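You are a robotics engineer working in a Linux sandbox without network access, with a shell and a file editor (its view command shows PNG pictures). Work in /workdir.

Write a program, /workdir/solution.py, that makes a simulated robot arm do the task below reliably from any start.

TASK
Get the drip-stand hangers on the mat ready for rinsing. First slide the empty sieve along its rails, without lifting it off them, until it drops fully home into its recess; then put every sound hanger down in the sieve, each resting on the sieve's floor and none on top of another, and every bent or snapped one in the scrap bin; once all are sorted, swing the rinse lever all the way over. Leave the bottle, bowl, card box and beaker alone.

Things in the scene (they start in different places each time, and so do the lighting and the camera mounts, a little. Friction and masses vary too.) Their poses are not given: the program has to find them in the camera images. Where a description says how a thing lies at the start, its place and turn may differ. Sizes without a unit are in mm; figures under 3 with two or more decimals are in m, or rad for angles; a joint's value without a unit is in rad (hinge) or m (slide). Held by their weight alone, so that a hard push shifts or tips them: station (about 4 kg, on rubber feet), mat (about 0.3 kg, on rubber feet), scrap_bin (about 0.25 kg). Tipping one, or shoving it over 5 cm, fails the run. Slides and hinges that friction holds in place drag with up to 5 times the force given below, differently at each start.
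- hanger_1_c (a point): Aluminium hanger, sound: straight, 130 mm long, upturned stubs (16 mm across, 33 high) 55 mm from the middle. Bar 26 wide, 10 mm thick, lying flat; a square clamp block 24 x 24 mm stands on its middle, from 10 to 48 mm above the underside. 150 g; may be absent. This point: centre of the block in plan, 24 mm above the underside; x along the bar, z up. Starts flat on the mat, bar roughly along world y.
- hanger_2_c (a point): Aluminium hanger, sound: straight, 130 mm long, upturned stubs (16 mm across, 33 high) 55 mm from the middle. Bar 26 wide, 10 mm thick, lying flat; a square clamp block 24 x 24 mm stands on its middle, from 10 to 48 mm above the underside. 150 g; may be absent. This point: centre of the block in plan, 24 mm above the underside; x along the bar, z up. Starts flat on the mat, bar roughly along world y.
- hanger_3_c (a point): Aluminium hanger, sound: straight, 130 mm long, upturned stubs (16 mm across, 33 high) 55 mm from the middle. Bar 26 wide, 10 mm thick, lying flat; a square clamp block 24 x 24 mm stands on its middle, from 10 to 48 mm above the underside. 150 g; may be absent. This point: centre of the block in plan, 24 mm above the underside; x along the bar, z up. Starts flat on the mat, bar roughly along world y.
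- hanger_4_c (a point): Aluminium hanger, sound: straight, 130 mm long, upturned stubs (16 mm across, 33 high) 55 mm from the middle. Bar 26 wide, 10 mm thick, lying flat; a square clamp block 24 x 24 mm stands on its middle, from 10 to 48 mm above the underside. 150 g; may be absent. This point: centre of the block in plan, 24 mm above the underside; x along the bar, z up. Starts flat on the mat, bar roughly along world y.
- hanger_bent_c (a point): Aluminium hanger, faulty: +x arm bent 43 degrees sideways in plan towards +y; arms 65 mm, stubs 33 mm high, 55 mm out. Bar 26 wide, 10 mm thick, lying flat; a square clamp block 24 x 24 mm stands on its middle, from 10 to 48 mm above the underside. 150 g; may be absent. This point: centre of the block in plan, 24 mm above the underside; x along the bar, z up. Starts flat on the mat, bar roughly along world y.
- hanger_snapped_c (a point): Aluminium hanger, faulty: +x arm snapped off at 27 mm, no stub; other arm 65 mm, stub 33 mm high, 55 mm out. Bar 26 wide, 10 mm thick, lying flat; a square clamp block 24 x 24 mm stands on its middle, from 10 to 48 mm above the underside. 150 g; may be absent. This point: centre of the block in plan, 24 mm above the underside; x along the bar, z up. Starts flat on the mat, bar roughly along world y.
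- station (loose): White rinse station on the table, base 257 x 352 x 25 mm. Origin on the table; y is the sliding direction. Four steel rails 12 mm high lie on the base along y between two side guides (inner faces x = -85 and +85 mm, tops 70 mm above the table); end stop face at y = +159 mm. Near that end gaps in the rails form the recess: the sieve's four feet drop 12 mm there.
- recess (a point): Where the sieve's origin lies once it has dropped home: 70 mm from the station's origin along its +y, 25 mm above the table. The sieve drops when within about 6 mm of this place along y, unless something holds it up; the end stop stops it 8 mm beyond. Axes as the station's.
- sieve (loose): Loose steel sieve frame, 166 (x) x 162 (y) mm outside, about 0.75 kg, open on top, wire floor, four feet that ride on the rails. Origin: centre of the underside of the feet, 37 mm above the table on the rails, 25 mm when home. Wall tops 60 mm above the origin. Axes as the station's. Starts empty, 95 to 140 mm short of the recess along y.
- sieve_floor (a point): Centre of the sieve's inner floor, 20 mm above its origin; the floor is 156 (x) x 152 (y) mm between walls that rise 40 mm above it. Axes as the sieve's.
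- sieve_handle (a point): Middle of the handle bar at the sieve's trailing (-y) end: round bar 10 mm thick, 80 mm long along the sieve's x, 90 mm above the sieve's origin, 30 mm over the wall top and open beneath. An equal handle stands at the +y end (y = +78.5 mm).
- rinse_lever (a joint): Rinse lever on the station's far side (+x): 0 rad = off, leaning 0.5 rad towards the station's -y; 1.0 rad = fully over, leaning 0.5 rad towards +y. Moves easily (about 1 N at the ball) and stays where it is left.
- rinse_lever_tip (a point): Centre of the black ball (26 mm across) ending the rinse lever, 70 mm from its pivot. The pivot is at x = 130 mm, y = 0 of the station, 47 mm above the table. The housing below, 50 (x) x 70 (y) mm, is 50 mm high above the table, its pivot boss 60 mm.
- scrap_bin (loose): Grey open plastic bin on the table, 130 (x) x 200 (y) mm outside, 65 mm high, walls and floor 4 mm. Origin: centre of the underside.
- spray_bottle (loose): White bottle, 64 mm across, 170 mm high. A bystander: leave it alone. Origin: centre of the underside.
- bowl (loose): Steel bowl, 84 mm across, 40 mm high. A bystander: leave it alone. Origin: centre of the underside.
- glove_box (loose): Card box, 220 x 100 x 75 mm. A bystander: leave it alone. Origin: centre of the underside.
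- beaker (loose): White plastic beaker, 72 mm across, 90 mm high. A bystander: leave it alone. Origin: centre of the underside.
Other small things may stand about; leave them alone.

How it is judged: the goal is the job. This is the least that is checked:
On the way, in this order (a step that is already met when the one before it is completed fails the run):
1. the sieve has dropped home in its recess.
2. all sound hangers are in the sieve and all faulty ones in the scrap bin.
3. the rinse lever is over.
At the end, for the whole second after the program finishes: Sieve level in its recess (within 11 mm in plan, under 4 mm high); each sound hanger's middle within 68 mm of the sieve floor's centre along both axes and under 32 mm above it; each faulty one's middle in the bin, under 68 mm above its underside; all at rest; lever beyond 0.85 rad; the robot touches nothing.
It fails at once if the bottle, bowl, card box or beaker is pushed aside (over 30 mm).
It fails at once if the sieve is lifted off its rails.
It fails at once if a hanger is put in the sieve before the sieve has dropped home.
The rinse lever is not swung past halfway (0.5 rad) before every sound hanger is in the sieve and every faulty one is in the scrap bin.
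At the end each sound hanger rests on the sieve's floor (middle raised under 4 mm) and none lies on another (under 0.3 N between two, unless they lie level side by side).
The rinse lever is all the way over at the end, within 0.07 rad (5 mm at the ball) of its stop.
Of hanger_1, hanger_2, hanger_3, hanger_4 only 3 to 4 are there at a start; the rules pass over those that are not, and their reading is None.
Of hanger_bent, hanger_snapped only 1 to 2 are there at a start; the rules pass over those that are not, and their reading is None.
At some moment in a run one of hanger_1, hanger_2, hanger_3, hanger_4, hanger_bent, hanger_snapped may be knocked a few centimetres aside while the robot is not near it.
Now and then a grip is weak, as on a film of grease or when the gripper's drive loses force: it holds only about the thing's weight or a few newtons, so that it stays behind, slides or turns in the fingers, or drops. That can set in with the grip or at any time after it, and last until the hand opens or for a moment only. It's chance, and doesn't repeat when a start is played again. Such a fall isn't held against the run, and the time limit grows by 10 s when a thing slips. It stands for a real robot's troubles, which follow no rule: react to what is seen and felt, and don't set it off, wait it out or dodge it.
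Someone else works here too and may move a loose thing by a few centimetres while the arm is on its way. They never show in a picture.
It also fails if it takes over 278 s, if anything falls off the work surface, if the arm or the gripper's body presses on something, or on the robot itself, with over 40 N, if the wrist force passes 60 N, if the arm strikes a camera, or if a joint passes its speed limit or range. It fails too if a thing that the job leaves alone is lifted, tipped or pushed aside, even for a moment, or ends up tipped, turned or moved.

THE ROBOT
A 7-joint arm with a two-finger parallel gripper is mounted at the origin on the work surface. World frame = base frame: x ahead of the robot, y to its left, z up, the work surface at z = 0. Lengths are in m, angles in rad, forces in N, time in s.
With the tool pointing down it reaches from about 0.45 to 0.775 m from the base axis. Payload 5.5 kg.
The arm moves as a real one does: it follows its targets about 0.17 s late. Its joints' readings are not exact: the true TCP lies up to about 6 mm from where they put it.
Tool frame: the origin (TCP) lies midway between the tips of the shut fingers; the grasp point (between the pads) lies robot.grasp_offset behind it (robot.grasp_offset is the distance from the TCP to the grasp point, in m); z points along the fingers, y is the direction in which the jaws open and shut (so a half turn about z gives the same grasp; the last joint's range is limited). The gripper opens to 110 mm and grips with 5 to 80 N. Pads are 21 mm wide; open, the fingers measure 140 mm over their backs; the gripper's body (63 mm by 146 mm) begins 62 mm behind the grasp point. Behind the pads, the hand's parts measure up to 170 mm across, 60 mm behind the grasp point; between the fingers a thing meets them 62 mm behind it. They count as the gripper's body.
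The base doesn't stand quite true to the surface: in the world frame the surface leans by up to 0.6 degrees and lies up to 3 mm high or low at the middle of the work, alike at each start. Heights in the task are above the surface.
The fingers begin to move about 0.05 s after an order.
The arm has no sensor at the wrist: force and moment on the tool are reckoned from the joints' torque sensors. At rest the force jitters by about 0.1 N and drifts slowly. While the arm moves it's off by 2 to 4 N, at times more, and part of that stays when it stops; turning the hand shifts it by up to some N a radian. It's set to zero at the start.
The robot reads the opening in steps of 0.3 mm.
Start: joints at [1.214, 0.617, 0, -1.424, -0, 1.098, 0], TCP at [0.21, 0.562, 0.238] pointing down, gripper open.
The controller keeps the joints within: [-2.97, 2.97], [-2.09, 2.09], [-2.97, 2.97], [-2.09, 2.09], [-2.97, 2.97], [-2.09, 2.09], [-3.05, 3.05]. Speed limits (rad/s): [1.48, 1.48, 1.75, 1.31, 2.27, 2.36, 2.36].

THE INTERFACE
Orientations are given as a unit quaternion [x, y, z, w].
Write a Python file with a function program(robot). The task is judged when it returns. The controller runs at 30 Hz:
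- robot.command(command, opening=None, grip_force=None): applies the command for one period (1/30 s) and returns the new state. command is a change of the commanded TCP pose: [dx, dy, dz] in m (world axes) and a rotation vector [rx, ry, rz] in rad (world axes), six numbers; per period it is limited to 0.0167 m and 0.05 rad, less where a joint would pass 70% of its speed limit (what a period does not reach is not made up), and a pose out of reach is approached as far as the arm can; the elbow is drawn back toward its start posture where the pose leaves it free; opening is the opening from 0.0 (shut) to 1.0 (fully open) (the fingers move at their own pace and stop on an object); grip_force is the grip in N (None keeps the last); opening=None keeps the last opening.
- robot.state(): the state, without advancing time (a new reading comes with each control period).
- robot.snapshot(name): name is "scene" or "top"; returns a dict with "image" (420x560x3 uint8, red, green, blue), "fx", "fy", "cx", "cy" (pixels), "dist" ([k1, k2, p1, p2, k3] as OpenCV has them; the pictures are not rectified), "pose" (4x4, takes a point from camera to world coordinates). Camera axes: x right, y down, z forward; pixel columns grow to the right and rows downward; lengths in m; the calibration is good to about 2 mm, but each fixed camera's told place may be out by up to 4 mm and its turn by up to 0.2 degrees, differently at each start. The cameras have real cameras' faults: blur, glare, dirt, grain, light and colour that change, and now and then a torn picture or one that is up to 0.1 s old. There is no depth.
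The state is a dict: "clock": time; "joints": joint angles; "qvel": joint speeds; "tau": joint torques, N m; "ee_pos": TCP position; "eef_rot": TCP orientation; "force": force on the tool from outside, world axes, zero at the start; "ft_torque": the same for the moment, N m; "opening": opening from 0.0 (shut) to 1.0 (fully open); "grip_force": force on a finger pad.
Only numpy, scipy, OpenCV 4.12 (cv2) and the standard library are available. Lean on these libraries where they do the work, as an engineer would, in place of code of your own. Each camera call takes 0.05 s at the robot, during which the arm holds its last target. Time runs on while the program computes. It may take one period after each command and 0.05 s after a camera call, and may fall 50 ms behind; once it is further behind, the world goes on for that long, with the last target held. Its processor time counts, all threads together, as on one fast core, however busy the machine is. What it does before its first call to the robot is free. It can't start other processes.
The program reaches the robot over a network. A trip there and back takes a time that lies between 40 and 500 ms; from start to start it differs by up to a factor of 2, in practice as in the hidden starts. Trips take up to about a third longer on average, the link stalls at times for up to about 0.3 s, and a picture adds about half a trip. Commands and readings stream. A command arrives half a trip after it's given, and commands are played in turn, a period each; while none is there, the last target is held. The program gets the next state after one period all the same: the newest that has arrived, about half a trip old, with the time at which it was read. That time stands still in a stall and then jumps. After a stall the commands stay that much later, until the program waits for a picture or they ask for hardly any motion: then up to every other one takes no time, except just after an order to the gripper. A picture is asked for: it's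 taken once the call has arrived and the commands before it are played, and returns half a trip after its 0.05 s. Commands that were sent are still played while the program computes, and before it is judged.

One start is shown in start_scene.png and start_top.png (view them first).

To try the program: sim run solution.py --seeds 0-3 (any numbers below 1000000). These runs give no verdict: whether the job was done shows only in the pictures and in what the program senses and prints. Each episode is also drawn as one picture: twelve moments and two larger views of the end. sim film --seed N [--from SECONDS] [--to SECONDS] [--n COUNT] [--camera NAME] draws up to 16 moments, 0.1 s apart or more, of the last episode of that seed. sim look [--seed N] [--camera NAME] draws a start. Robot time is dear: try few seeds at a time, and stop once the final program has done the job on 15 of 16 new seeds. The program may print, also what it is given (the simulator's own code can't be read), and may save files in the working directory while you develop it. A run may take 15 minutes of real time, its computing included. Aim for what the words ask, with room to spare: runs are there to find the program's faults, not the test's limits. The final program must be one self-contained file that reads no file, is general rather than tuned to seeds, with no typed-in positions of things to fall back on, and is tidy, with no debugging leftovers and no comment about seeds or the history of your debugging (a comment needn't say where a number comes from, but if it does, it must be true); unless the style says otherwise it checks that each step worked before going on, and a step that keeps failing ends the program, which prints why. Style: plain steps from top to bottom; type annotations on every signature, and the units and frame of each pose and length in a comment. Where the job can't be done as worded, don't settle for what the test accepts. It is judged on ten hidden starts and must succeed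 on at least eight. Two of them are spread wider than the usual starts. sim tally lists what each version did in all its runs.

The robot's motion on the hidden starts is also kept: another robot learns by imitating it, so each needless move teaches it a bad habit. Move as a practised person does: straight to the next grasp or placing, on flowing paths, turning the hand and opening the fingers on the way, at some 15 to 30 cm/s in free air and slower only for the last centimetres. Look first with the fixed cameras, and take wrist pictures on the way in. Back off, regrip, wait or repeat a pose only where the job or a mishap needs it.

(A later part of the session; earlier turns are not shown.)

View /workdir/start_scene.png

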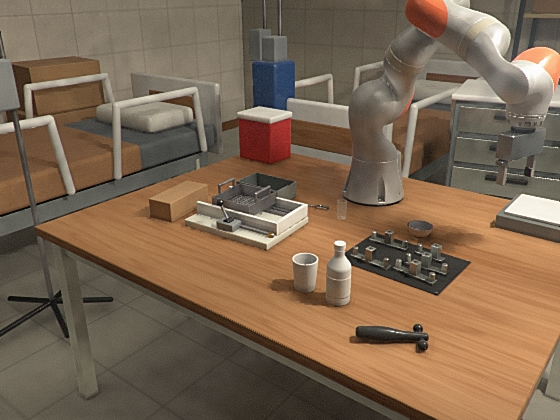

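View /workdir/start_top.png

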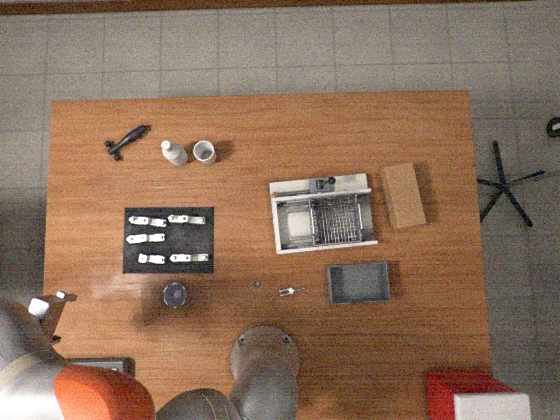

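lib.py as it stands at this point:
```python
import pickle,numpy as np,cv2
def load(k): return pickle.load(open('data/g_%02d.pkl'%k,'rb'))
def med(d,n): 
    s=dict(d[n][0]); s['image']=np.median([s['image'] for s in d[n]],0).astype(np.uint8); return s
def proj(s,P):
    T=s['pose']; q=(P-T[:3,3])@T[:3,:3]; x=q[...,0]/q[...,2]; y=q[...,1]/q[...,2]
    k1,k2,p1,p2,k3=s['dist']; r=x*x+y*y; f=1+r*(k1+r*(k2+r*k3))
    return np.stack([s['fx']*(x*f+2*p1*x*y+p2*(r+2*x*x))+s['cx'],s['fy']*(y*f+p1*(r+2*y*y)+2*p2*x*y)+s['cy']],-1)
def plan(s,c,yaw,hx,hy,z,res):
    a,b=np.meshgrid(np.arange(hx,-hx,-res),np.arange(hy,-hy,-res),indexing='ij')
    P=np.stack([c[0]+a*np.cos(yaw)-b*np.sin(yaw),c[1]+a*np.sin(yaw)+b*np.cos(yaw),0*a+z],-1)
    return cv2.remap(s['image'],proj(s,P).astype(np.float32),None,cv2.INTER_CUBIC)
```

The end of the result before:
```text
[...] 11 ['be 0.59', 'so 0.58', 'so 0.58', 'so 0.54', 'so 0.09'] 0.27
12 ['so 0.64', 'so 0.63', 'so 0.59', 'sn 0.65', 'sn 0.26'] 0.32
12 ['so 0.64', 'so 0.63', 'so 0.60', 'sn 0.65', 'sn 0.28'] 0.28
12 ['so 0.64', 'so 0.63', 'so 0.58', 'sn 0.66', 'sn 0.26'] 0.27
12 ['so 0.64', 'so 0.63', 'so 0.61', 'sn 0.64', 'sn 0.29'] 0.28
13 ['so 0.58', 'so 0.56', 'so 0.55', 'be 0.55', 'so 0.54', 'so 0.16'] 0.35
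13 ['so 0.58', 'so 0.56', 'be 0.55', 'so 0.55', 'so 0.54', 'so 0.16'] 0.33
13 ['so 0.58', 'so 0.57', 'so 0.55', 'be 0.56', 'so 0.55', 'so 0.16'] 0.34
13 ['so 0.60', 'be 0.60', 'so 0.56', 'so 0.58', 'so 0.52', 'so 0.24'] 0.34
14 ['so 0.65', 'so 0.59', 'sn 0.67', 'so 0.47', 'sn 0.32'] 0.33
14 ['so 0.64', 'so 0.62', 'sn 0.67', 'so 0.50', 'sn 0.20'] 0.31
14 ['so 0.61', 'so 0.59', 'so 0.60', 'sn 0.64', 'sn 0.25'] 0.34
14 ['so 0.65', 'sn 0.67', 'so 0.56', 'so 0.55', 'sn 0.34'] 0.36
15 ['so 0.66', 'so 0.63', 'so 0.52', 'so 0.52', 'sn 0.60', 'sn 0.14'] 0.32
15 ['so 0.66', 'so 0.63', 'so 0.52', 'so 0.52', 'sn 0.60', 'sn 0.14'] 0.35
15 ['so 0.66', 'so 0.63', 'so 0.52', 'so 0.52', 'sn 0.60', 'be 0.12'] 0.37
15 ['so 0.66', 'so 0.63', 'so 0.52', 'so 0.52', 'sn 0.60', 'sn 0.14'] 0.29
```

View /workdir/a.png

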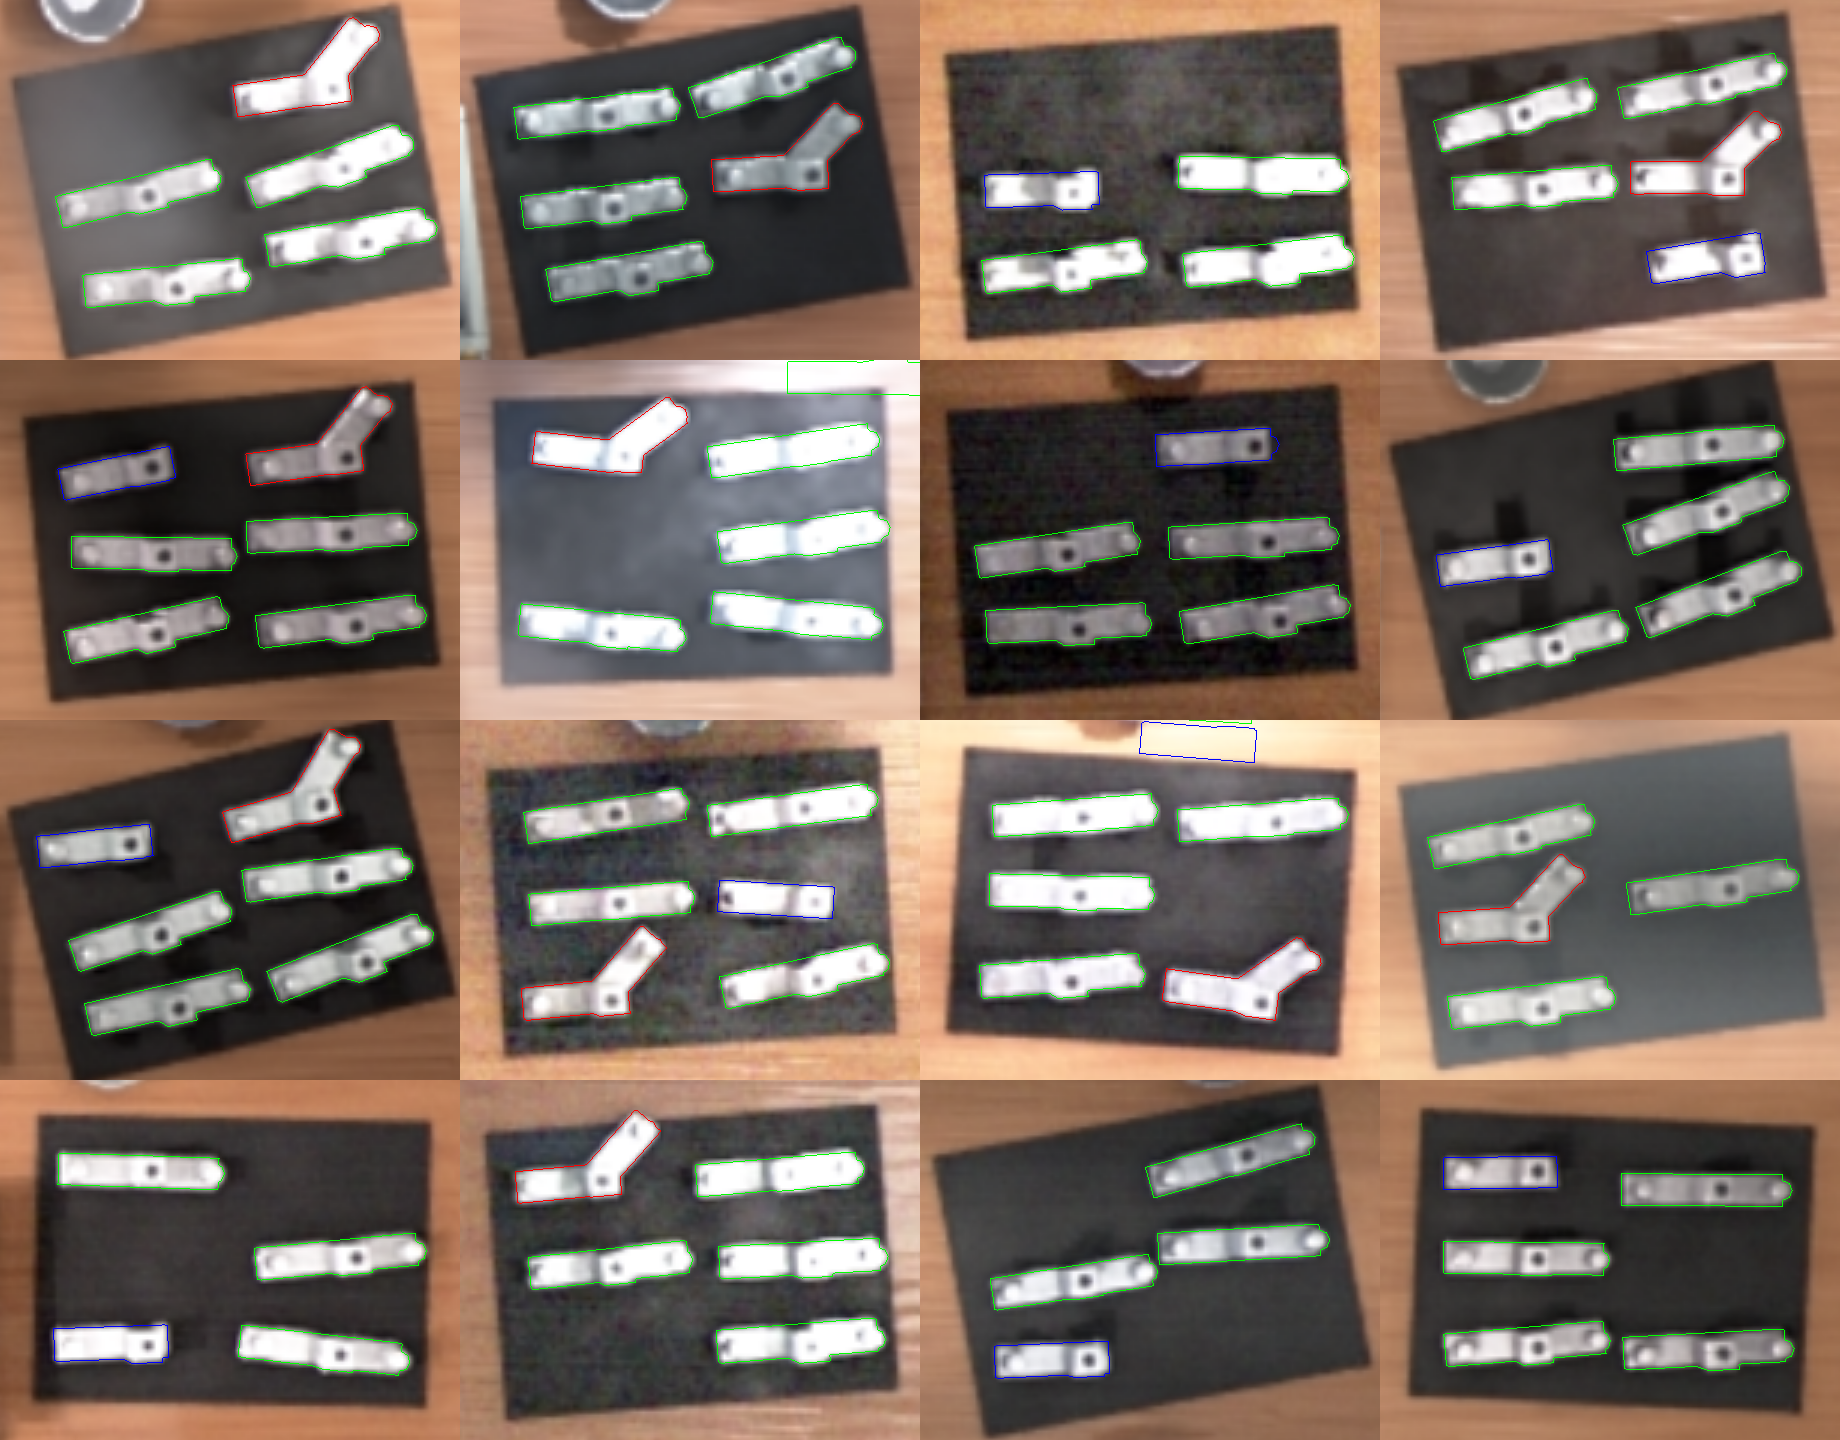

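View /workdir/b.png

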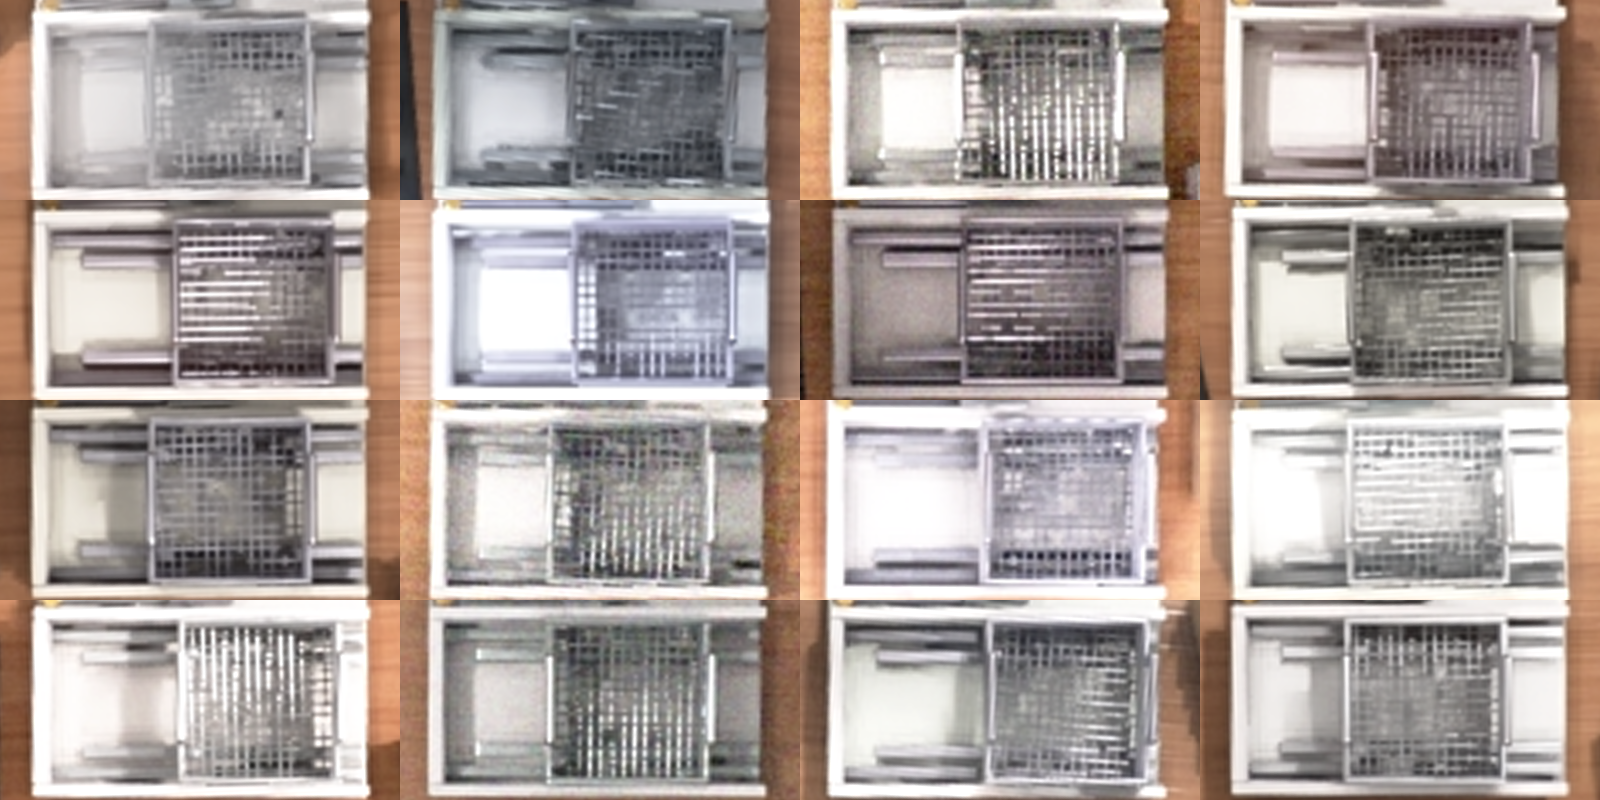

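```bash
cd /workdir; cat > exp_body.py <<'E'
import pickle
from scipy.spatial.transform import Rotation as Ro
def orient(p): return Ro.from_euler('ZY',[p[3],np.pi+p[4]])
class Arm:
    def __init__(s,robot):
        s.r=robot; s.st=robot.state(); y=Ro.from_quat(s.st['eef_rot']).as_matrix()[:,1]
        s.p=np.r_[s.st['ee_pos'],np.arctan2(-y[0],y[1]),0]; s.R=Ro.from_quat(s.st['eef_rot']); s.log=[]; s.pics=[]; s.tag=''
    def step(s,p,o=None,f=None):
        R=orient(p); s.st=s.r.command(np.r_[p[:3]-s.p[:3],(R*s.R.inv()).as_rotvec()],o,f); s.p=p; s.R=R; s.log.append((s.tag,p,s.st))
    def go(s,legs,o=None,stop=None,win=15):
        P=[s.p]+[np.array(l[0],float) for l in legs]; T=[0]
        for a,b,l in zip(P,P[1:],legs): T.append(T[-1]+max(np.linalg.norm((b-a)[:3])/l[1],abs(b-a)[3:].max()/1.0,1e-3))
        t=np.arange(-win+2,T[-1]*30+win)/30; w=np.hanning(win+2)[1:-1]; w/=w.sum()
        Q=np.stack([np.convolve(np.interp(t,T,c),w,'valid') for c in np.array(P).T],1)
        for q in Q:
            s.step(q,o)
            if stop and stop(s.st): return True
    def wait(s,n,o=None,f=None):
        for _ in range(n): s.step(s.p,o,f)
    def snap(s,name):
        for c in ('top','scene'): s.pics.append((name,c,s.r.snapshot(c),s.r.state()))
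def program(robot):
    a=Arm(robot); v=View(robot.snapshot('top'))
    light=np.clip((v.lum/v.wood.mean()-.4)/.4,0,1).astype(np.float32)
    _,st=locate(v,v.grey*(.3+.7*light),STATION); _,st=v.refine(v.grey,STATION,st)
    g=v.grey*~v.mask(STATION,st); b,mt=locate(v,g,MAT); c,bn=locate(v,g*~v.mask(MAT,mt),BIN)
    mm=v.mask(MAT,mt); lo,hi=np.percentile(v.lum[mm],[35,92])
    E=(np.clip((v.lum-lo)/(hi-lo),0,1)*np.clip(v.grey*1.5,0,1)*v.mask(MAT,mt,grow=2)).astype(np.float32)
    hs=[]
    for n in range(6):
        c=[]
        for kind,sol in H.items():
            sc,p=v.search(E,sol,mt[:2],.19,np.radians(np.arange(50,131,10)),.004); sc,p=v.refine(E,sol,p,.004)
            c.append((sc*v.mask(sol,p,.004).sum()**.5,sc,kind,p))
        _,sc,kind,p=max(c,key=lambda a:a[0])
        if sc<.35: break
        E*=~v.mask(H[kind],p,.004,1); hs.append((kind,p))
    print(st,hs)
    def S(x,y,z,f=st): return np.r_[f[:2]+rot(f[2])@[x,y],z,f[2],0]
    try:
        a.tag='to'; a.go([(S(0,-.18,.19),.28),(S(0,-.18,.112),.12)],0.); a.wait(10); a.snap('prepush')
        a.tag='push'; a.go([(S(0,-.04,.112),.08)]); a.wait(10); f0=a.st['force']
        a.tag='stop'; print(a.go([(S(0,0,.112),.012)],stop=lambda s:s['force'][1]-f0[1]<-9)); a.wait(15); a.snap('home')
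        print('stop y',rot(-st[2])@(a.st['ee_pos'][:2]-st[:2]))
        a.tag='off'; q=a.p.copy(); q[1]-=.015; q2=q.copy(); q2[2]=.18; a.go([(q,.1),(q2,.2)])
        slots=[-.0165,.0165,-.0495,.0495]; nb=0
        for kind,p in sorted(hs,key=lambda h:h[0]=='sound'):
            G=np.r_[p[:2],.030,p[2]-np.pi/2,0]; up=np.array([0,0,1,0,0])
            a.tag='hover'; a.go([(G+up*.14,.28),(G+up*.05,.15)],.044/.11); a.snap('hover')
            a.tag='down'; a.go([(G,.06)]); a.wait(4); a.tag='close'; a.wait(18,0.,40); a.snap('grip'); print(kind,a.st['opening']*110,a.st['grip_force'])
            if kind=='sound': D=S(slots.pop(0),.078,.045+.026)
            else: D=S(.03-.06*nb,0,.004+.026,bn); nb+=1
            U=D.copy(); U[2]=.17
            a.tag='carry'; a.go([(G+up*.14,.2),(U,.25),(D+up*.012,.1)]); a.wait(8); f0=a.st['force']
            a.tag='set'; a.go([(D-up*.012,.015)],stop=lambda s:s['force'][2]-f0[2]>4); a.wait(10); print('touch',a.st['ee_pos'][2]-D[2],a.st['force']-f0)
            a.tag='open'; a.wait(8,.04/.11); a.snap('release'); a.go([(U,.2)])
        a.go([(np.array([.3,.5,.25,.5,0]),.25)]); a.wait(5); a.snap('end')
    finally:
        pickle.dump((a.log,a.pics,st,bn,hs),open('exp.pkl','wb'))
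E
(grep -v "from lib" vis.py; sed -n '/^def proj/,/^def plan/p' lib.py | head -n -1; cat exp_body.py) > exp.py; sim run exp.py --seeds 4
```

```text
seed 4: stopped at 52.72 s: the force at the wrist passed 60 N (52.72 s, 1.62 s of it while the program computed)
  peaks (forces smoothed over 0.04 s; joint_speed as a share of its limit): {'wrist_N': 61.42, 'joint_speed': 0.47}
  printed:
    [ 0.57021708 -0.07293512 -0.03901249] [('bent', array([0.4133665 , 0.4043955 , 1.71666465])), ('sound', array([0.49180599, 0.25838985, 1.55709965])), ('sound', array([0.55518589, 0.25327706, 1.79548393])), ('sound', array([0.47516339, 0.40395825, 1.62248561])), ('sound', array([0.54821913, 0.41246078, 1.70695914])), ('snapped', array([0.42202202, 0.24844169, 1.7693377 ]))]
    True
    stop y [-4.22734978e-05 -2.33880299e-02]
    bent 23.71420814479638 39.97204542160034
    touch 0.005585614275924244 [ 0.35667474 -0.85483771  4.00458061]
    snapped 23.71420814479638 39.945398569107056
    touch 0.017193692712003487 [-2.61079515  0.5624992  16.68055623]
    sound 23.43846153846154 21.48621439933777
seed 4 drawn, picture: /workdir/pics/film_19_4.png
1 run
```

View /workdir/pics/film_19_4.png

```bash
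cd /workdir; ls; python3 -c "import matplotlib" ; cat > pl.py <<'E'
import pickle,numpy as np,sys,cv2
np.set_printoptions(precision=1,suppress=True,linewidth=200)
log,pics,*_=pickle.load(open('exp.pkl','rb'))
for i,(t,p,s) in enumerate(log):
    if i%(12 if t in('to','hover','carry') else 4)==0: print(i,t,'%.2f'%s['clock'],p[:3]*1000,(s['ee_pos']-p[:3])*1000,s['force'],'%.1f %.1f'%(s['opening']*110,s['grip_force']))
E
python3 pl.py
```

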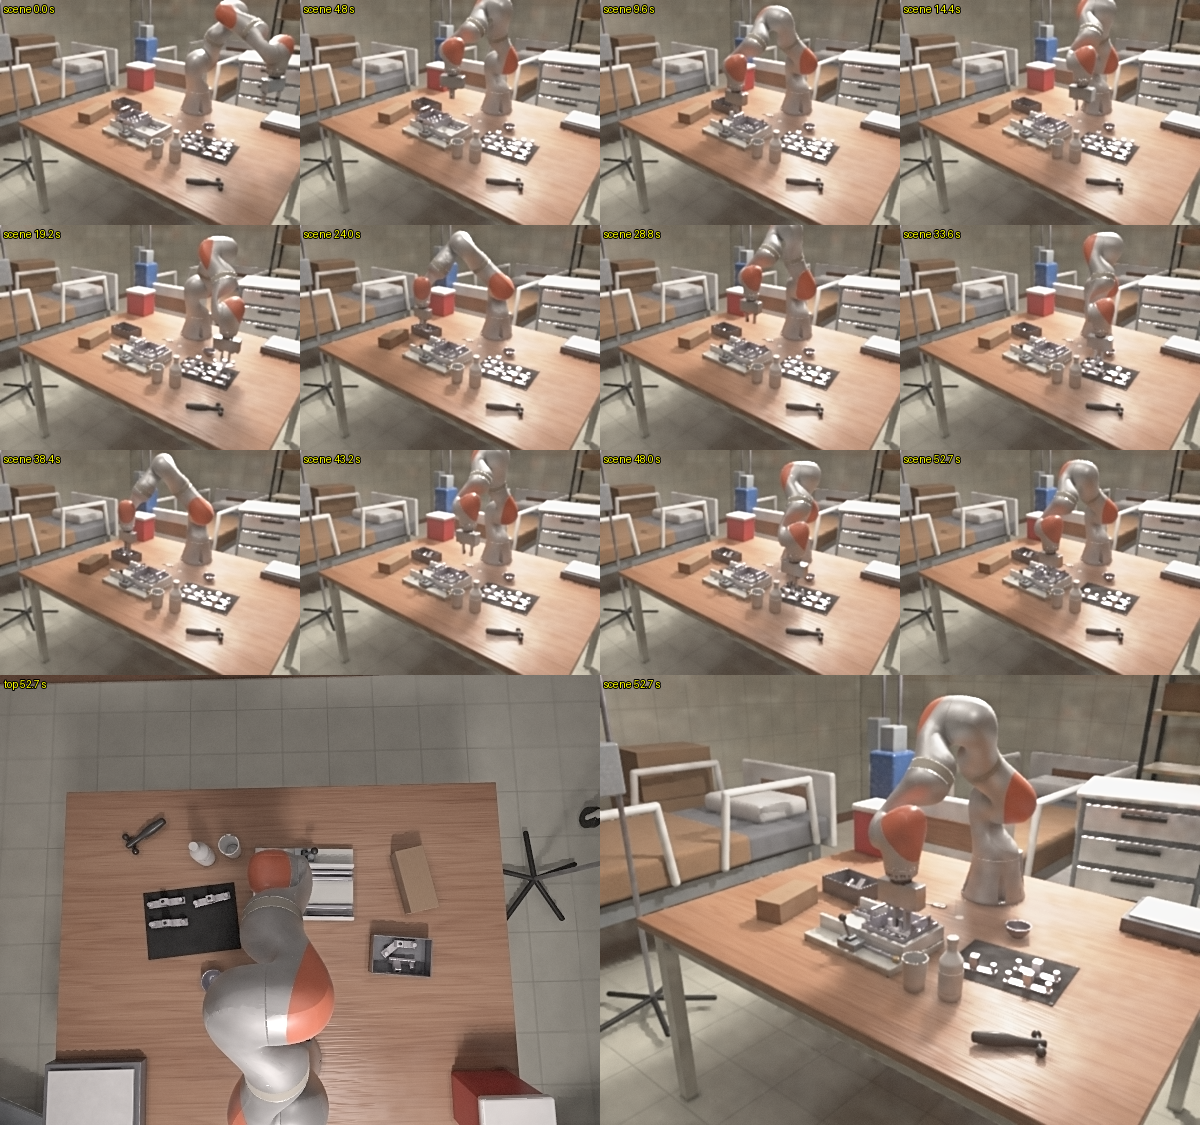

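```text
a.png
b.png
data
exp.pkl
exp.py
exp_body.py
grab.py
lib.py
m_scene.png
m_top.png
pics
start_scene.png
start_top.png
v.py
vis.py
z_scene.png
z_top.png
0 to 1.77 [209.6 562.2 237.5] [0. 0. 0.] [0.1 0.1 0. ] 110.0 0.0
12 to 2.17 [231.8 510.9 234.5] [-18.6  42.8   2.5] [-0.7  4.2  1.1] 5.8 0.0
24 to 2.57 [276.3 408.4 228.5] [-26.2  62.3   3.7] [ 1.1  3.  -0.1] 0.6 0.0
36 to 2.98 [320.8 305.8 222.6] [-25.2  60.3   3.6] [0.9 3.  0.3] 0.6 0.0
48 to 3.38 [365.4 203.2 216.6] [-25.1  60.3   3.6] [ 0.4  3.3 -0. ] 0.6 0.0
60 to 3.77 [409.9 100.6 210.6] [-26.2  62.6   3.6] [ 0.6  5.  -0.3] 0.6 0.0
72 to 3.97 [454.4  -2.  204.6] [-48.5 114.    6.6] [ 0.3  3.6 -0.2] 0.6 0.0
84 to 4.58 [ 498.9 -104.6  198.6] [-44.6 104.6   6.1] [0.3 5.5 0.6] 0.6 0.0
96 to 4.97 [ 543.4 -207.1  192.6] [-45.7 107.6   6.5] [ 0.1  5.  -0.2] 0.6 0.0
108 to 5.36 [ 563.2 -252.8  163.3] [-22.1  53.1  29.8] [ 0.6  5.5 -0.4] 0.6 0.0
120 to 5.78 [ 563.2 -252.8  118.6] [-0.5  1.3 45.4] [0.8 4.4 0.6] 0.6 0.0
132 to 6.16 [ 563.2 -252.8  112. ] [-0.  -0.   9.9] [1.5 3.8 0. ] 0.6 0.0
140 push 6.91 [ 563.2 -252.7  112. ] [-0.  -0.2 -0. ] [1.  2.9 2.5] 0.6 0.0
144 push 7.04 [ 563.3 -250.8  112. ] [-0. -2. -0.] [0.9 2.7 2.6] 0.6 0.0
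148 push 7.17 [ 563.5 -244.2  112. ] [-0.3 -8.   0. ] [1.5 2.3 2.2] 0.6 0.0
152 push 7.32 [ 563.9 -234.1  112. ] [ -0.5 -14.6   0. ] [2.2 2.3 0.9] 0.6 0.0
156 push 7.44 [ 564.3 -223.5  112. ] [ -0.7 -18.2  -0. ] [ 0.8  2.5 -0.2] 0.6 0.0
160 push 7.57 [ 564.8 -212.8  112. ] [ -0.7 -19.8  -0. ] [ 0.8  2.7 -0.5] 0.6 0.0
164 push 7.72 [ 565.2 -202.2  112. ] [ -0.7 -18.8  -0.1] [ 1.7  1.5 -1.5] 0.6 0.7
168 push 7.85 [ 565.6 -191.5  112. ] [ -0.7 -18.9  -0.1] [ 2.   2.1 -1.6] 0.6 0.7
172 push 7.97 [ 566.  -180.9  112. ] [ -0.7 -19.6  -0. ] [ 1.1  2.  -1.8] 0.6 0.7
176 push 8.11 [ 566.4 -170.2  112. ] [ -0.7 -19.6  -0. ] [ 0.6  1.4 -1.8] 0.6 0.7
180 push 8.24 [ 566.8 -159.5  112. ] [ -0.8 -19.6  -0.1] [ 1.9  2.8 -1.3] 0.6 0.7
184 push 8.38 [ 567.3 -148.9  112. ] [ -0.7 -19.6  -0. ] [ 1.9  1.8 -1.7] 0.6 0.7
188 push 8.52 [ 567.7 -138.2  112. ] [ -0.7 -18.9  -0. ] [ 1.9  1.7 -1.8] 0.6 0.7
192 push 8.64 [ 568.1 -127.6  112. ] [ -0.7 -19.5  -0. ] [ 1.7  0.1 -1.1] 0.6 0.7
196 push 8.78 [ 568.4 -118.5  112. ] [ -0.7 -17.4  -0. ] [ 0.8  1.1 -0.8] 0.6 0.7
200 push 8.91 [ 568.6 -113.8  112. ] [ -0.5 -12.4  -0.1] [ 1.6  1.4 -0. ] 0.6 0.6
204 push 9.04 [ 568.7 -112.9  112. ] [-0.2 -5.4 -0. ] [ 1.   1.8 -1.2] 0.6 0.6
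208 push 9.18 [ 568.7 -112.9  112. ] [-0.  -1.5 -0. ] [ 0.9  2.6 -0.4] 0.6 0.6
212 push 9.31 [ 568.7 -112.9  112. ] [-0.1 -0.5 -0. ] [0.7 2.7 0.5] 0.6 0.0
216 stop 9.45 [ 568.7 -112.9  112. ] [ 0.  -0.1  0. ] [0.8 3.  0.9] 0.6 0.0
220 stop 9.58 [ 568.7 -112.7  112. ] [-0.  -0.2 -0. ] [0.8 2.9 0.9] 0.6 0.0
224 stop 9.72 [ 568.7 -111.9  112. ] [-0.1 -1.  -0. ] [0.9 2.9 0.8] 0.6 0.0
228 stop 9.85 [ 568.8 -110.5  112. ] [-0. -2.  0.] [1.2 2.7 0.7] 0.6 0.0
232 stop 9.98 [ 568.8 -108.9  112. ] [-0.1 -2.6  0. ] [1.7 2.7 0.5] 0.6 0.0
236 stop 10.11 [ 568.9 -107.3  112. ] [-0.1 -2.8  0. ] [1.1 3.  0. ] 0.6 0.0
240 stop 10.24 [ 568.9 -105.7  112. ] [-0.2 -3.1 -0. ] [0.7 1.6 0. ] 0.6 0.9
244 stop 10.38 [ 569.  -104.1  112. ] [-0.1 -2.9 -0. ] [0.2 1.1 0. ] 0.6 0.8
248 stop 10.52 [ 569.1 -102.5  112. ] [-0.1 -3.   0. ] [-0.   1.4  0.6] 0.6 0.8
252 stop 10.65 [ 569.1 -100.9  112. ] [-0.1 -3.   0. ] [ 0.5  1.5 -0.5] 0.6 0.8
256 stop 10.78 [569.2 -99.3 112. ] [-0.1 -2.9 -0. ] [ 0.1  1.4 -1.3] 0.6 0.8
260 stop 10.92 [569.2 -97.7 112. ] [-0.1 -2.9 -0. ] [ 0.3  2.4 -1.2] 0.6 0.7
264 stop 11.04 [569.3 -96.1 112. ] [-0.1 -3.  -0. ] [ 0.3  1.  -1.2] 0.6 1.6
268 stop 11.18 [569.4 -94.5 112. ] [-0.3 -3.5 -0. ] [ -2.2 -10.1   0.6] 0.6 6.8
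272 stop 11.31 [569.4 -94.5 112. ] [-0.3 -3.   0.1] [ -3.6 -19.5   3.4] 0.6 11.5
276 stop 11.44 [569.4 -94.5 112. ] [-0.1 -2.1  0.1] [ -2.5 -17.1   3.1] 0.6 10.7
280 stop 11.57 [569.4 -94.5 112. ] [-0.1 -1.8  0.1] [ -2.3 -17.5   2.8] 0.6 10.8
284 off 12.01 [569.4 -94.5 112. ] [-0.1 -1.8  0.1] [ -2.  -17.7   2.9] 0.6 10.9
288 off 12.14 [569.4 -95.9 112. ] [-0.1 -0.4  0.1] [ -2.1 -18.3   3. ] 0.6 11.2
292 off 12.28 [ 569.4 -101.5  114.1] [-0.1  5.1 -2. ] [ -1.5 -11.    1.6] 0.6 7.6
296 off 12.41 [ 569.4 -107.6  125.9] [ -0.1   9.8 -13.4] [ 1.2  6.4 -0.2] 0.6 0.0
300 off 12.55 [ 569.4 -109.5  148.5] [ -0.1   6.1 -30.4] [ 1.4  5.3 -2.5] 0.6 0.0
304 off 12.68 [ 569.4 -109.5  169.5] [ -0.1   2.1 -37.7] [ 0.9  4.2 -2.2] 0.6 0.0
308 off 12.81 [ 569.4 -109.5  178.8] [  0.2   0.4 -26.1] [ 1.5  3.7 -1. ] 0.6 0.0
312 off 12.94 [ 569.4 -109.5  180. ] [  0.3   0.  -10.3] [0.6 4.  1. ] 0.6 0.0
324 hover 13.34 [555.7 -64.6 179.1] [ 11.9 -39.2   0.6] [2.2 2.1 0.7] 43.6 0.0
336 hover 13.75 [523.3  42.3 177. ] [ 19.6 -62.2   1.2] [ 1.5  2.2 -0.3] 44.1 0.0
348 hover 14.14 [490.8 149.4 175. ] [ 20.4 -64.8   1.3] [1.3 2.1 0.4] 44.1 0.0
360 hover 14.55 [458.2 256.6 172.9] [ 19.8 -62.7   1.2] [2.2 2.3 0.6] 44.1 0.0
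372 hover 14.94 [425.9 363.2 170.5] [ 20.4 -64.5   1.6] [ 2.   1.7 -1.2] 44.1 0.0
384 hover 15.33 [413.4 404.4 132.8] [  4.9 -14.5  29.8] [0.7 4.  1.9] 44.1 0.0
396 hover 15.74 [413.4 404.4  83. ] [ 0.1 -0.1 26.5] [0.9 4.5 1.1] 44.1 0.0
404 down 16.32 [413.4 404.4  79.9] [ 0.  -0.   0.2] [-0.5  3.2  0.6] 44.1 0.0
408 down 16.45 [413.4 404.4  78.5] [-0.  -0.   1.5] [-0.6  3.3  0.8] 44.1 0.0
412 down 16.59 [413.4 404.4  73.6] [ 0.  -0.1  5.9] [0.  3.7 1.1] 44.1 0.0
416 down 16.72 [413.4 404.4  66. ] [ 0.1 -0.  11.1] [0.5 3.5 1.6] 44.1 0.0
420 down 16.85 [413.4 404.4  58. ] [ 0.1  0.  13.7] [0.4 3.4 1.4] 44.1 0.0
424 down 16.98 [413.4 404.4  50. ] [ 0.   0.  14.4] [-0.6  3.5  2. ] 44.1 0.0
428 down 17.12 [413.4 404.4  42. ] [ 0.  0. 14.] [-0.   4.   1.5] 44.1 0.0
432 down 17.25 [413.4 404.4  34.8] [ 0.   0.1 13.7] [1.1 3.  0.7] 44.1 0.0
436 down 17.39 [413.4 404.4  30.8] [ 0.  -0.1  9.5] [1.9 4.  1.4] 44.1 0.0
440 down 17.52 [413.4 404.4  30. ] [ 0.  -0.   4.6] [2.  4.6 0.6] 44.1 0.0
444 down 17.65 [413.4 404.4  30. ] [-0.  -0.1  1.3] [1.6 4.6 1.4] 44.1 0.0
448 close 17.78 [413.4 404.4  30. ] [ 0.  -0.   0.3] [1.7 4.5 1.1] 44.1 0.0
452 close 17.92 [413.4 404.4  30. ] [ 0.1 -0.1  0. ] [3.8 1.7 3.7] 27.0 3.8
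456 close 18.06 [413.4 404.4  30. ] [ 0. -0.  0.] [1.4 4.5 2.7] 23.7 40.0
460 close 18.18 [413.4 404.4  30. ] [ 0. -0.  0.] [1.4 4.4 2.9] 23.7 40.0
464 close 18.32 [413.4 404.4  30. ] [0.1 0.  0.1] [1.4 4.4 2.9] 23.7 40.0
468 carry 18.74 [413.4 404.4  31.4] [ 0.  -0.  -1.4] [1.5 4.4 2.8] 23.7 40.0
480 carry 19.14 [413.4 404.4  90. ] [ -0.1  -0.1 -42.5] [ 1.1  4.1 -3.3] 23.7 39.9
492 carry 19.54 [412.9 394.6 162.1] [  0.7   9.8 -40.9] [ 1.   4.7 -2.4] 23.7 39.9
504 carry 19.94 [408.4 304.5 170. ] [ 3.4 58.1 -2. ] [ 0.6  7.3 -1.3] 23.7 23.3
516 carry 20.34 [403.3 204.6 170. ] [ 3.7 60.4  0. ] [ 0.4  5.1 -0.7] 23.7 23.3
528 carry 20.74 [398.3 104.8 170. ] [ 3.8 60.3  0. ] [ 0.3  4.7 -1.4] 23.7 23.3
540 carry 21.14 [393.3   4.9 170. ] [ 4.2 60.5  0.1] [-0.1  5.5 -1.8] 23.7 23.3
552 carry 21.55 [388.3 -95.  170. ] [ 9.1 58.9  1.3] [ 0.3  5.4 -0.9] 23.7 23.3
564 carry 21.94 [ 383.3 -194.8  170. ] [ 9.3 61.1  1.3] [ 1.4  5.2 -2.2] 23.7 23.3
576 carry 22.35 [ 378.3 -294.7  170. ] [ 9.2 59.1  1.4] [ 1.5  5.8 -1.1] 23.7 23.3
588 carry 22.74 [ 373.6 -386.9  166.9] [ 8.9 53.5  4.4] [ 0.9  5.4 -2.2] 23.7 23.3
600 carry 23.14 [ 373.  -399.3  131.9] [ 5.8  3.5 24.3] [-0.4  3.9  0.4] 23.7 23.3
612 carry 23.55 [ 373.  -399.3   91.9] [ 5.6  0.3 24.7] [ 2.3  4.8 -0.2] 23.7 23.3
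624 carry 23.95 [ 373.  -399.3   52.6] [ 5.6  0.3 24. ] [0.8 4.2 0.5] 23.7 23.3
636 carry 24.35 [ 373.  -399.3   42. ] [5.5 0.4 4. ] [ 0.8  5.2 -1.6] 23.7 23.3
644 set 24.61 [ 373.  -399.3   42. ] [5.5 0.4 1.4] [ 1.2  5.  -0.6] 23.7 23.3
648 set 24.74 [ 373.  -399.3   41.6] [5.5 0.4 1.7] [ 1.2  5.1 -0.4] 23.7 23.3
652 set 24.88 [ 373.  -399.3   40.4] [5.5 0.4 2.8] [ 1.2  5.  -0.6] 23.7 23.3
656 set 25.01 [ 373.  -399.3   38.5] [5.6 0.4 4.1] [ 0.7  4.9 -0.1] 23.7 23.3
660 set 25.14 [ 373.  -399.3   36.5] [5.5 0.3 4.7] [ 1.7  5.1 -0.6] 23.7 23.3
664 set 25.28 [ 373.  -399.3   34.5] [5.6 0.4 4.8] [0.7 5.6 2.8] 23.7 23.3
668 set 25.41 [ 373.  -399.3   34. ] [5.6 0.3 3.5] [0.8 4.5 3.9] 23.7 23.3
672 set 25.54 [ 373.  -399.3   34. ] [5.6 0.2 2. ] [1.2 3.9 3.3] 23.7 23.3
676 open 25.68 [ 373.  -399.3   34. ] [5.6 0.2 1.5] [1.6 4.2 3.3] 23.7 23.3
680 open 25.81 [ 373.  -399.3   34. ] [5.6 0.3 1.4] [1.6 4.7 1.2] 30.3 0.0
684 open 26.24 [ 373.  -399.3   34. ] [5.5 0.3 1.3] [1.9 4.7 1.4] 40.0 0.0
688 open 26.37 [ 373.  -399.3   36.8] [ 5.5  0.3 -1.5] [1.8 4.7 1.1] 40.0 0.0
692 open 26.51 [ 373.  -399.3   50.2] [  5.5   0.4 -13.8] [ 1.1  4.5 -0.8] 40.0 0.0
696 open 26.63 [ 373.  -399.3   74. ] [  5.5   0.4 -32. ] [ 1.   4.9 -2.4] 40.0 0.0
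700 open 26.77 [ 373.  -399.3  100.7] [  5.6   0.3 -41.6] [ 1.1  4.9 -2.4] 40.0 0.0
704 open 26.91 [ 373.  -399.3  127.3] [  5.7   0.3 -44.7] [ 1.8  5.7 -1.9] 40.0 0.0
708 open 27.03 [ 373.  -399.3  151.7] [  5.8   0.2 -44.8] [ 1.4  4.6 -0.5] 40.0 0.0
712 open 27.17 [ 373.  -399.3  166.3] [  5.8   0.1 -33.5] [2.  4.5 0.3] 40.0 0.0
716 open 27.31 [ 373.  -399.3  169.9] [  5.8   0.2 -14.5] [1.5 5.1 0.4] 40.0 0.0
720 hover 27.43 [ 373.  -399.1  170. ] [ 5.7 -0.1 -3.7] [1.6 4.6 0.5] 40.0 0.0
732 hover 27.83 [ 377.9 -334.2  170. ] [  1.7 -51.5   1.3] [1.6 1.4 0.6] 44.1 0.0
744 hover 28.23 [ 386.4 -222.5  170. ] [  1.3 -67.2   1.4] [1.5 2.3 0.2] 44.1 0.0
756 hover 28.63 [ 394.8 -110.8  170. ] [  1.4 -67.3   1.4] [0.9 4.  0.1] 44.1 0.0
768 hover 29.04 [403.3   0.8 170. ] [  1.5 -65.1   1.3] [1.4 3.7 0.2] 44.1 0.0
780 hover 29.43 [411.7 112.5 170. ] [  1.3 -67.7   1.3] [ 0.   2.9 -0. ] 44.1 0.0
792 hover 29.83 [420.  221.4 168.5] [  1.6 -65.    2.9] [1.5 2.6 0.2] 44.1 0.0
804 hover 30.24 [422.  248.4 123. ] [ 5.4 -6.5 32.8] [2.  4.3 1.9] 44.1 0.0
816 hover 30.63 [422.  248.4  80.8] [ 5.7  0.3 21.4] [0.8 4.8 0.6] 44.1 0.0
824 down 31.19 [422.  248.4  79.6] [5.5 0.3 1.8] [0.2 3.3 0.1] 44.1 0.0
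828 down 31.34 [422.  248.4  76.5] [5.5 0.4 4.7] [0.1 3.2 0.4] 44.1 0.0
832 down 31.46 [422.  248.4  69.9] [ 5.6  0.4 10.2] [-0.1  3.   1. ] 44.1 0.0
836 down 31.60 [422.  248.4  62. ] [ 5.6  0.3 14.1] [0.2 2.9 1.8] 44.1 0.0
840 down 31.73 [422.  248.4  54. ] [ 5.6  0.3 15.5] [0.5 3.5 0.9] 44.1 0.0
844 down 31.87 [422.  248.4  46. ] [ 5.6  0.4 15.8] [1.  3.1 0.8] 44.1 0.0
848 down 32.00 [422.  248.4  38.2] [ 5.6  0.4 15.7] [0.7 3.7 1.5] 44.1 0.0
852 down 32.13 [422.  248.4  32.4] [ 5.6  0.4 13.6] [-0.6  2.7  0.5] 44.1 0.0
856 down 32.27 [422.  248.4  30.2] [5.6 0.4 8.5] [ 0.1  3.7 -0.3] 44.1 0.0
860 down 32.40 [422.  248.4  30. ] [5.5 0.3 3.8] [ 0.5  4.7 -0.3] 44.1 0.0
864 down 32.53 [422.  248.4  30. ] [5.5 0.3 1.9] [ 0.3  4.2 -0.2] 44.1 0.0
868 close 32.67 [422.  248.4  30. ] [5.5 0.3 1.5] [0.4 4.5 0.1] 43.6 0.0
872 close 32.80 [422.  248.4  30. ] [5.6 0.3 1.4] [0.2 4.4 1.4] 23.7 39.9
876 close 32.94 [422.  248.4  30. ] [5.5 0.4 1.3] [-0.   4.3  1.9] 23.7 39.9
880 close 33.07 [422.  248.4  30. ] [5.6 0.3 1.3] [-0.   4.3  2.1] 23.7 39.9
888 carry 33.63 [422.  248.4  34.9] [ 5.6  0.3 -3.5] [0.  3.9 0.8] 23.7 39.9
900 carry 33.84 [422.  248.4 103.3] [  5.5   0.2 -66.8] [ 0.9  3.9 -3.5] 23.7 39.9
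912 carry 34.43 [418.6 228.5 167.2] [  9.1  20.3 -70.1] [-0.2  3.6 -3.4] 23.7 39.9
924 carry 34.83 [402.5 133.4 170. ] [22.6 99.1 -7.1] [ 1.1  6.3 -1.7] 23.7 39.9
936 carry 35.23 [385.8  34.8 170. ] [ 24.7 109.1   1.3] [ 1.5  4.  -1.3] 23.7 39.9
948 carry 35.62 [369.1 -63.8 170. ] [ 27.9 111.6   2. ] [ 0.5  4.9 -0.7] 23.7 39.9
960 carry 36.03 [ 352.4 -162.4  170. ] [ 38.6 109.9   4.7] [ 1.5  6.  -2. ] 23.7 39.9
972 carry 36.43 [ 335.7 -261.   170. ] [ 39.3 109.9   4.9] [ 1.3  5.2 -2. ] 23.7 39.9
984 carry 36.83 [ 319.1 -358.9  169.7] [ 39.1 109.3   5.2] [ 2.2  5.  -2. ] 23.7 39.9
996 carry 37.23 [ 313.3 -393.2  143.6] [28.3 45.8 30.9] [ 0.4  4.4 -1.5] 23.7 39.9
1008 carry 37.63 [ 313.3 -393.2  103.6] [20.2  2.  48.6] [ 1.3  3.8 -0.6] 23.7 39.9
1020 carry 38.03 [ 313.3 -393.2   63.6] [20.   0.7 49.1] [ 1.3  4.9 -0.4] 23.7 39.9
1032 carry 38.44 [ 313.3 -393.2   42.1] [20.   0.7 29.9] [2.2 4.  0.5] 23.7 39.9
1044 set 38.83 [ 313.3 -393.2   42. ] [20.   0.8  6.2] [-0.6  5.2  7.4] 23.7 39.9
1048 set 38.97 [ 313.3 -393.2   42. ] [20.   0.7  5.4] [-1.6  6.  13.4] 23.7 39.9
1052 set 39.11 [ 313.3 -393.2   42. ] [20.1  0.7  5.2] [-1.4  6.2 14.6] 23.7 39.9
1056 open 39.24 [ 313.3 -393.2   42. ] [20.1  0.6  5.2] [-1.5  6.2 14.8] 23.7 39.9
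1060 open 39.37 [ 313.3 -393.2   42. ] [20.1  0.6  5.2] [-1.5  6.2 14.7] 23.7 39.9
1064 open 40.00 [ 313.3 -393.2   42.6] [20.   0.7  4.3] [ 0.6  5.3 -0.2] 40.0 0.0
1068 open 40.14 [ 313.3 -393.2   49.9] [20.1  0.8 -2.8] [ 0.7  5.3 -0.7] 40.0 0.0
1072 open 40.19 [ 313.3 -393.2   69.3] [ 20.    0.8 -21.7] [ 0.9  5.2 -1.1] 40.0 0.0
1076 open 40.40 [ 313.3 -393.2   95.3] [ 20.1   0.7 -39.4] [ 1.2  3.9 -1.1] 40.0 0.0
1080 open 40.54 [ 313.3 -393.2  122. ] [ 19.9   0.9 -56.2] [ 2.   4.  -3.1] 40.0 0.0
1084 open 40.67 [ 313.3 -393.2  147.4] [ 20.    0.7 -62.2] [ 1.1  5.  -1.8] 40.0 0.0
1088 open 40.81 [ 313.3 -393.2  164.5] [ 20.2   0.6 -52.5] [ 1.6  4.2 -2. ] 40.0 0.0
1092 open 40.94 [ 313.3 -393.2  169.7] [ 20.3   0.5 -32. ] [ 1.7  5.2 -0.2] 40.0 0.0
1104 hover 41.33 [ 319.3 -371.3  170. ] [ 14.1 -21.1   3.7] [ 1.7  4.2 -1.7] 43.0 0.0
1116 hover 41.73 [ 347.9 -267.1  170. ] [ -4.4 -89.7   4.9] [1.2 1.9 0.6] 44.1 0.0
1128 hover 42.14 [ 377.4 -159.1  170. ] [ -4.5 -91.8   4.9] [ 0.3  2.8 -0.5] 44.1 0.0
1140 hover 42.53 [407.  -51.1 170. ] [ -5.1 -94.2   4.9] [ 0.7  4.3 -0.4] 44.1 0.0
1152 hover 42.93 [436.6  56.9 170. ] [ -5.1 -94.4   4.9] [ 2.   3.  -0.1] 44.1 0.0
1164 hover 43.34 [466.2 164.9 170. ] [ -4.5 -92.3   4.9] [ 0.3  3.5 -1. ] 44.1 0.0
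1176 hover 43.74 [490.5 253.5 159.2] [  0.8 -72.8  15.8] [1.4 2.9 0.3] 44.1 0.0
1188 hover 44.13 [491.8 258.4 102.2] [18.8 -4.3 54.4] [1.1 4.8 1.5] 44.1 0.0
1200 hover 44.53 [491.8 258.4  80. ] [20.1  0.7 21.9] [1.  3.9 1. ] 44.1 0.0
1204 down 45.08 [491.8 258.4  79.6] [20.   0.8  5.4] [0.8 4.3 0.8] 44.1 0.0
1208 down 45.21 [491.8 258.4  76.5] [20.   0.7  8.2] [0.3 4.1 1.1] 44.1 0.0
1212 down 45.33 [491.8 258.4  69.9] [20.   0.8 13.6] [1.1 3.6 1.6] 44.1 0.0
1216 down 45.47 [491.8 258.4  62. ] [20.1  0.8 17.6] [0.9 4.3 2.7] 44.1 0.0
1220 down 45.61 [491.8 258.4  54. ] [20.   0.8 18.6] [1.1 5.4 1.5] 44.1 0.0
1224 down 45.74 [491.8 258.4  46. ] [20.   0.7 18.8] [1.7 4.4 1.8] 44.1 0.0
1228 down 45.88 [491.8 258.4  38.2] [20.   0.8 18.8] [1.1 3.2 1.9] 44.1 0.0
1232 down 46.00 [491.8 258.4  32.4] [20.   0.8 17.1] [0.6 3.7 0.8] 44.1 0.0
1236 down 46.13 [491.8 258.4  30.2] [20.   0.7 12. ] [ 0.3  4.  -0.6] 44.1 0.0
1240 down 46.27 [491.8 258.4  30. ] [20.   0.7  7.4] [0.4 4.4 0.9] 44.1 0.0
1244 down 46.40 [491.8 258.4  30. ] [20.   0.7  5.5] [0.7 4.  1.7] 44.1 0.0
1248 close 46.54 [491.8 258.4  30. ] [20.   0.8  5. ] [0.4 3.8 1.3] 42.5 0.0
1252 close 46.67 [491.8 258.4  30. ] [20.   0.8  4.9] [0.5 3.9 2. ] 23.2 40.0
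1256 close 46.81 [491.8 258.4  30. ] [20.   0.8  4.9] [0.5 3.8 2.4] 23.4 26.6
1260 close 46.92 [491.8 258.4  30. ] [20.   0.8  4.9] [0.4 3.7 2.5] 23.4 21.5
1272 carry 47.77 [491.8 258.4  51.4] [ 19.9   0.7 -15.1] [ 0.3  3.5 -2.1] 23.4 21.5
1284 carry 48.17 [491.8 258.4 130. ] [ 20.1   0.9 -43.1] [ 1.6  3.4 -3.5] 23.4 21.5
1296 carry 48.58 [504.3 209.9 170. ] [10.1 40.6 -9.3] [ 1.3  6.6 -0.4] 23.4 21.5
1308 carry 48.98 [529.1 113.1 170. ] [ 5.4 59.4  4.6] [ 1.2  5.2 -1.3] 23.4 21.5
1320 carry 49.38 [552.7  21.4 167.9] [ 6.6 54.6  6.9] [ 1.2  5.3 -0.3] 23.4 21.5
1332 carry 49.78 [556.8   5.6 134.4] [19.2  4.4 26.7] [ 1.4  3.6 -0.2] 23.4 21.5
1344 carry 50.17 [556.8   5.6  94.9] [20.   0.8 28.5] [0.7 4.2 0.1] 23.4 21.5
1356 carry 50.58 [556.8   5.6  83. ] [19.9  0.8  8.3] [ 1.1  4.6 -1.1] 23.4 21.5
1364 set 50.83 [556.8   5.6  83. ] [20.   0.7  5.1] [1.9 4.2 1.4] 23.4 21.5
1368 set 50.98 [556.8   5.6  82.8] [20.1  0.8  5.2] [2.2 4.2 2.1] 23.4 21.5
1372 set 51.11 [556.8   5.6  81.8] [20.1  0.8  6.1] [2.5 4.2 2.3] 23.4 21.5
1376 set 51.25 [556.8   5.6  80. ] [20.1  0.8  7.4] [3.  4.5 2.2] 23.4 21.5
1380 set 51.38 [556.8   5.6  78. ] [20.2  0.8  8.2] [2.  4.6 3.4] 23.4 21.5
1384 set 51.52 [556.8   5.6  76. ] [20.1  0.8  8.4] [1.8 4.5 3.5] 23.7 21.5
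1388 set 51.64 [556.8   5.6  74. ] [20.1  0.8  8.6] [2.4 4.3 3. ] 23.7 21.5
1392 set 51.78 [556.8   5.6  72. ] [20.1  0.8  8.5] [2.3 3.5 3.2] 23.7 21.5
1396 set 51.91 [556.8   5.6  70. ] [20.1  0.8  8.6] [2.  4.2 2.7] 23.7 21.5
1400 set 52.05 [556.8   5.6  68. ] [20.   0.8  8.4] [1.9 4.2 1.8] 23.7 21.5
1404 set 52.17 [556.8   5.6  66. ] [20.1  0.7  8.6] [2.  4.6 3.9] 23.7 21.5
1408 set 52.32 [556.8   5.6  64. ] [20.1  0.7  8.5] [1.6 3.6 3.7] 23.7 21.5
1412 set 52.45 [556.8   5.6  62. ] [20.1  0.7  8.4] [1.6 3.6 3.4] 23.7 21.5
1416 set 52.58 [556.8   5.6  60.6] [20.2  0.8  8. ] [-2.5  5.2 26.2] 23.7 40.2
Traceback (most recent call last):
  File "<string>", line 1, in <module>
    import matplotlib
ModuleNotFoundError: No module named 'matplotlib'
```

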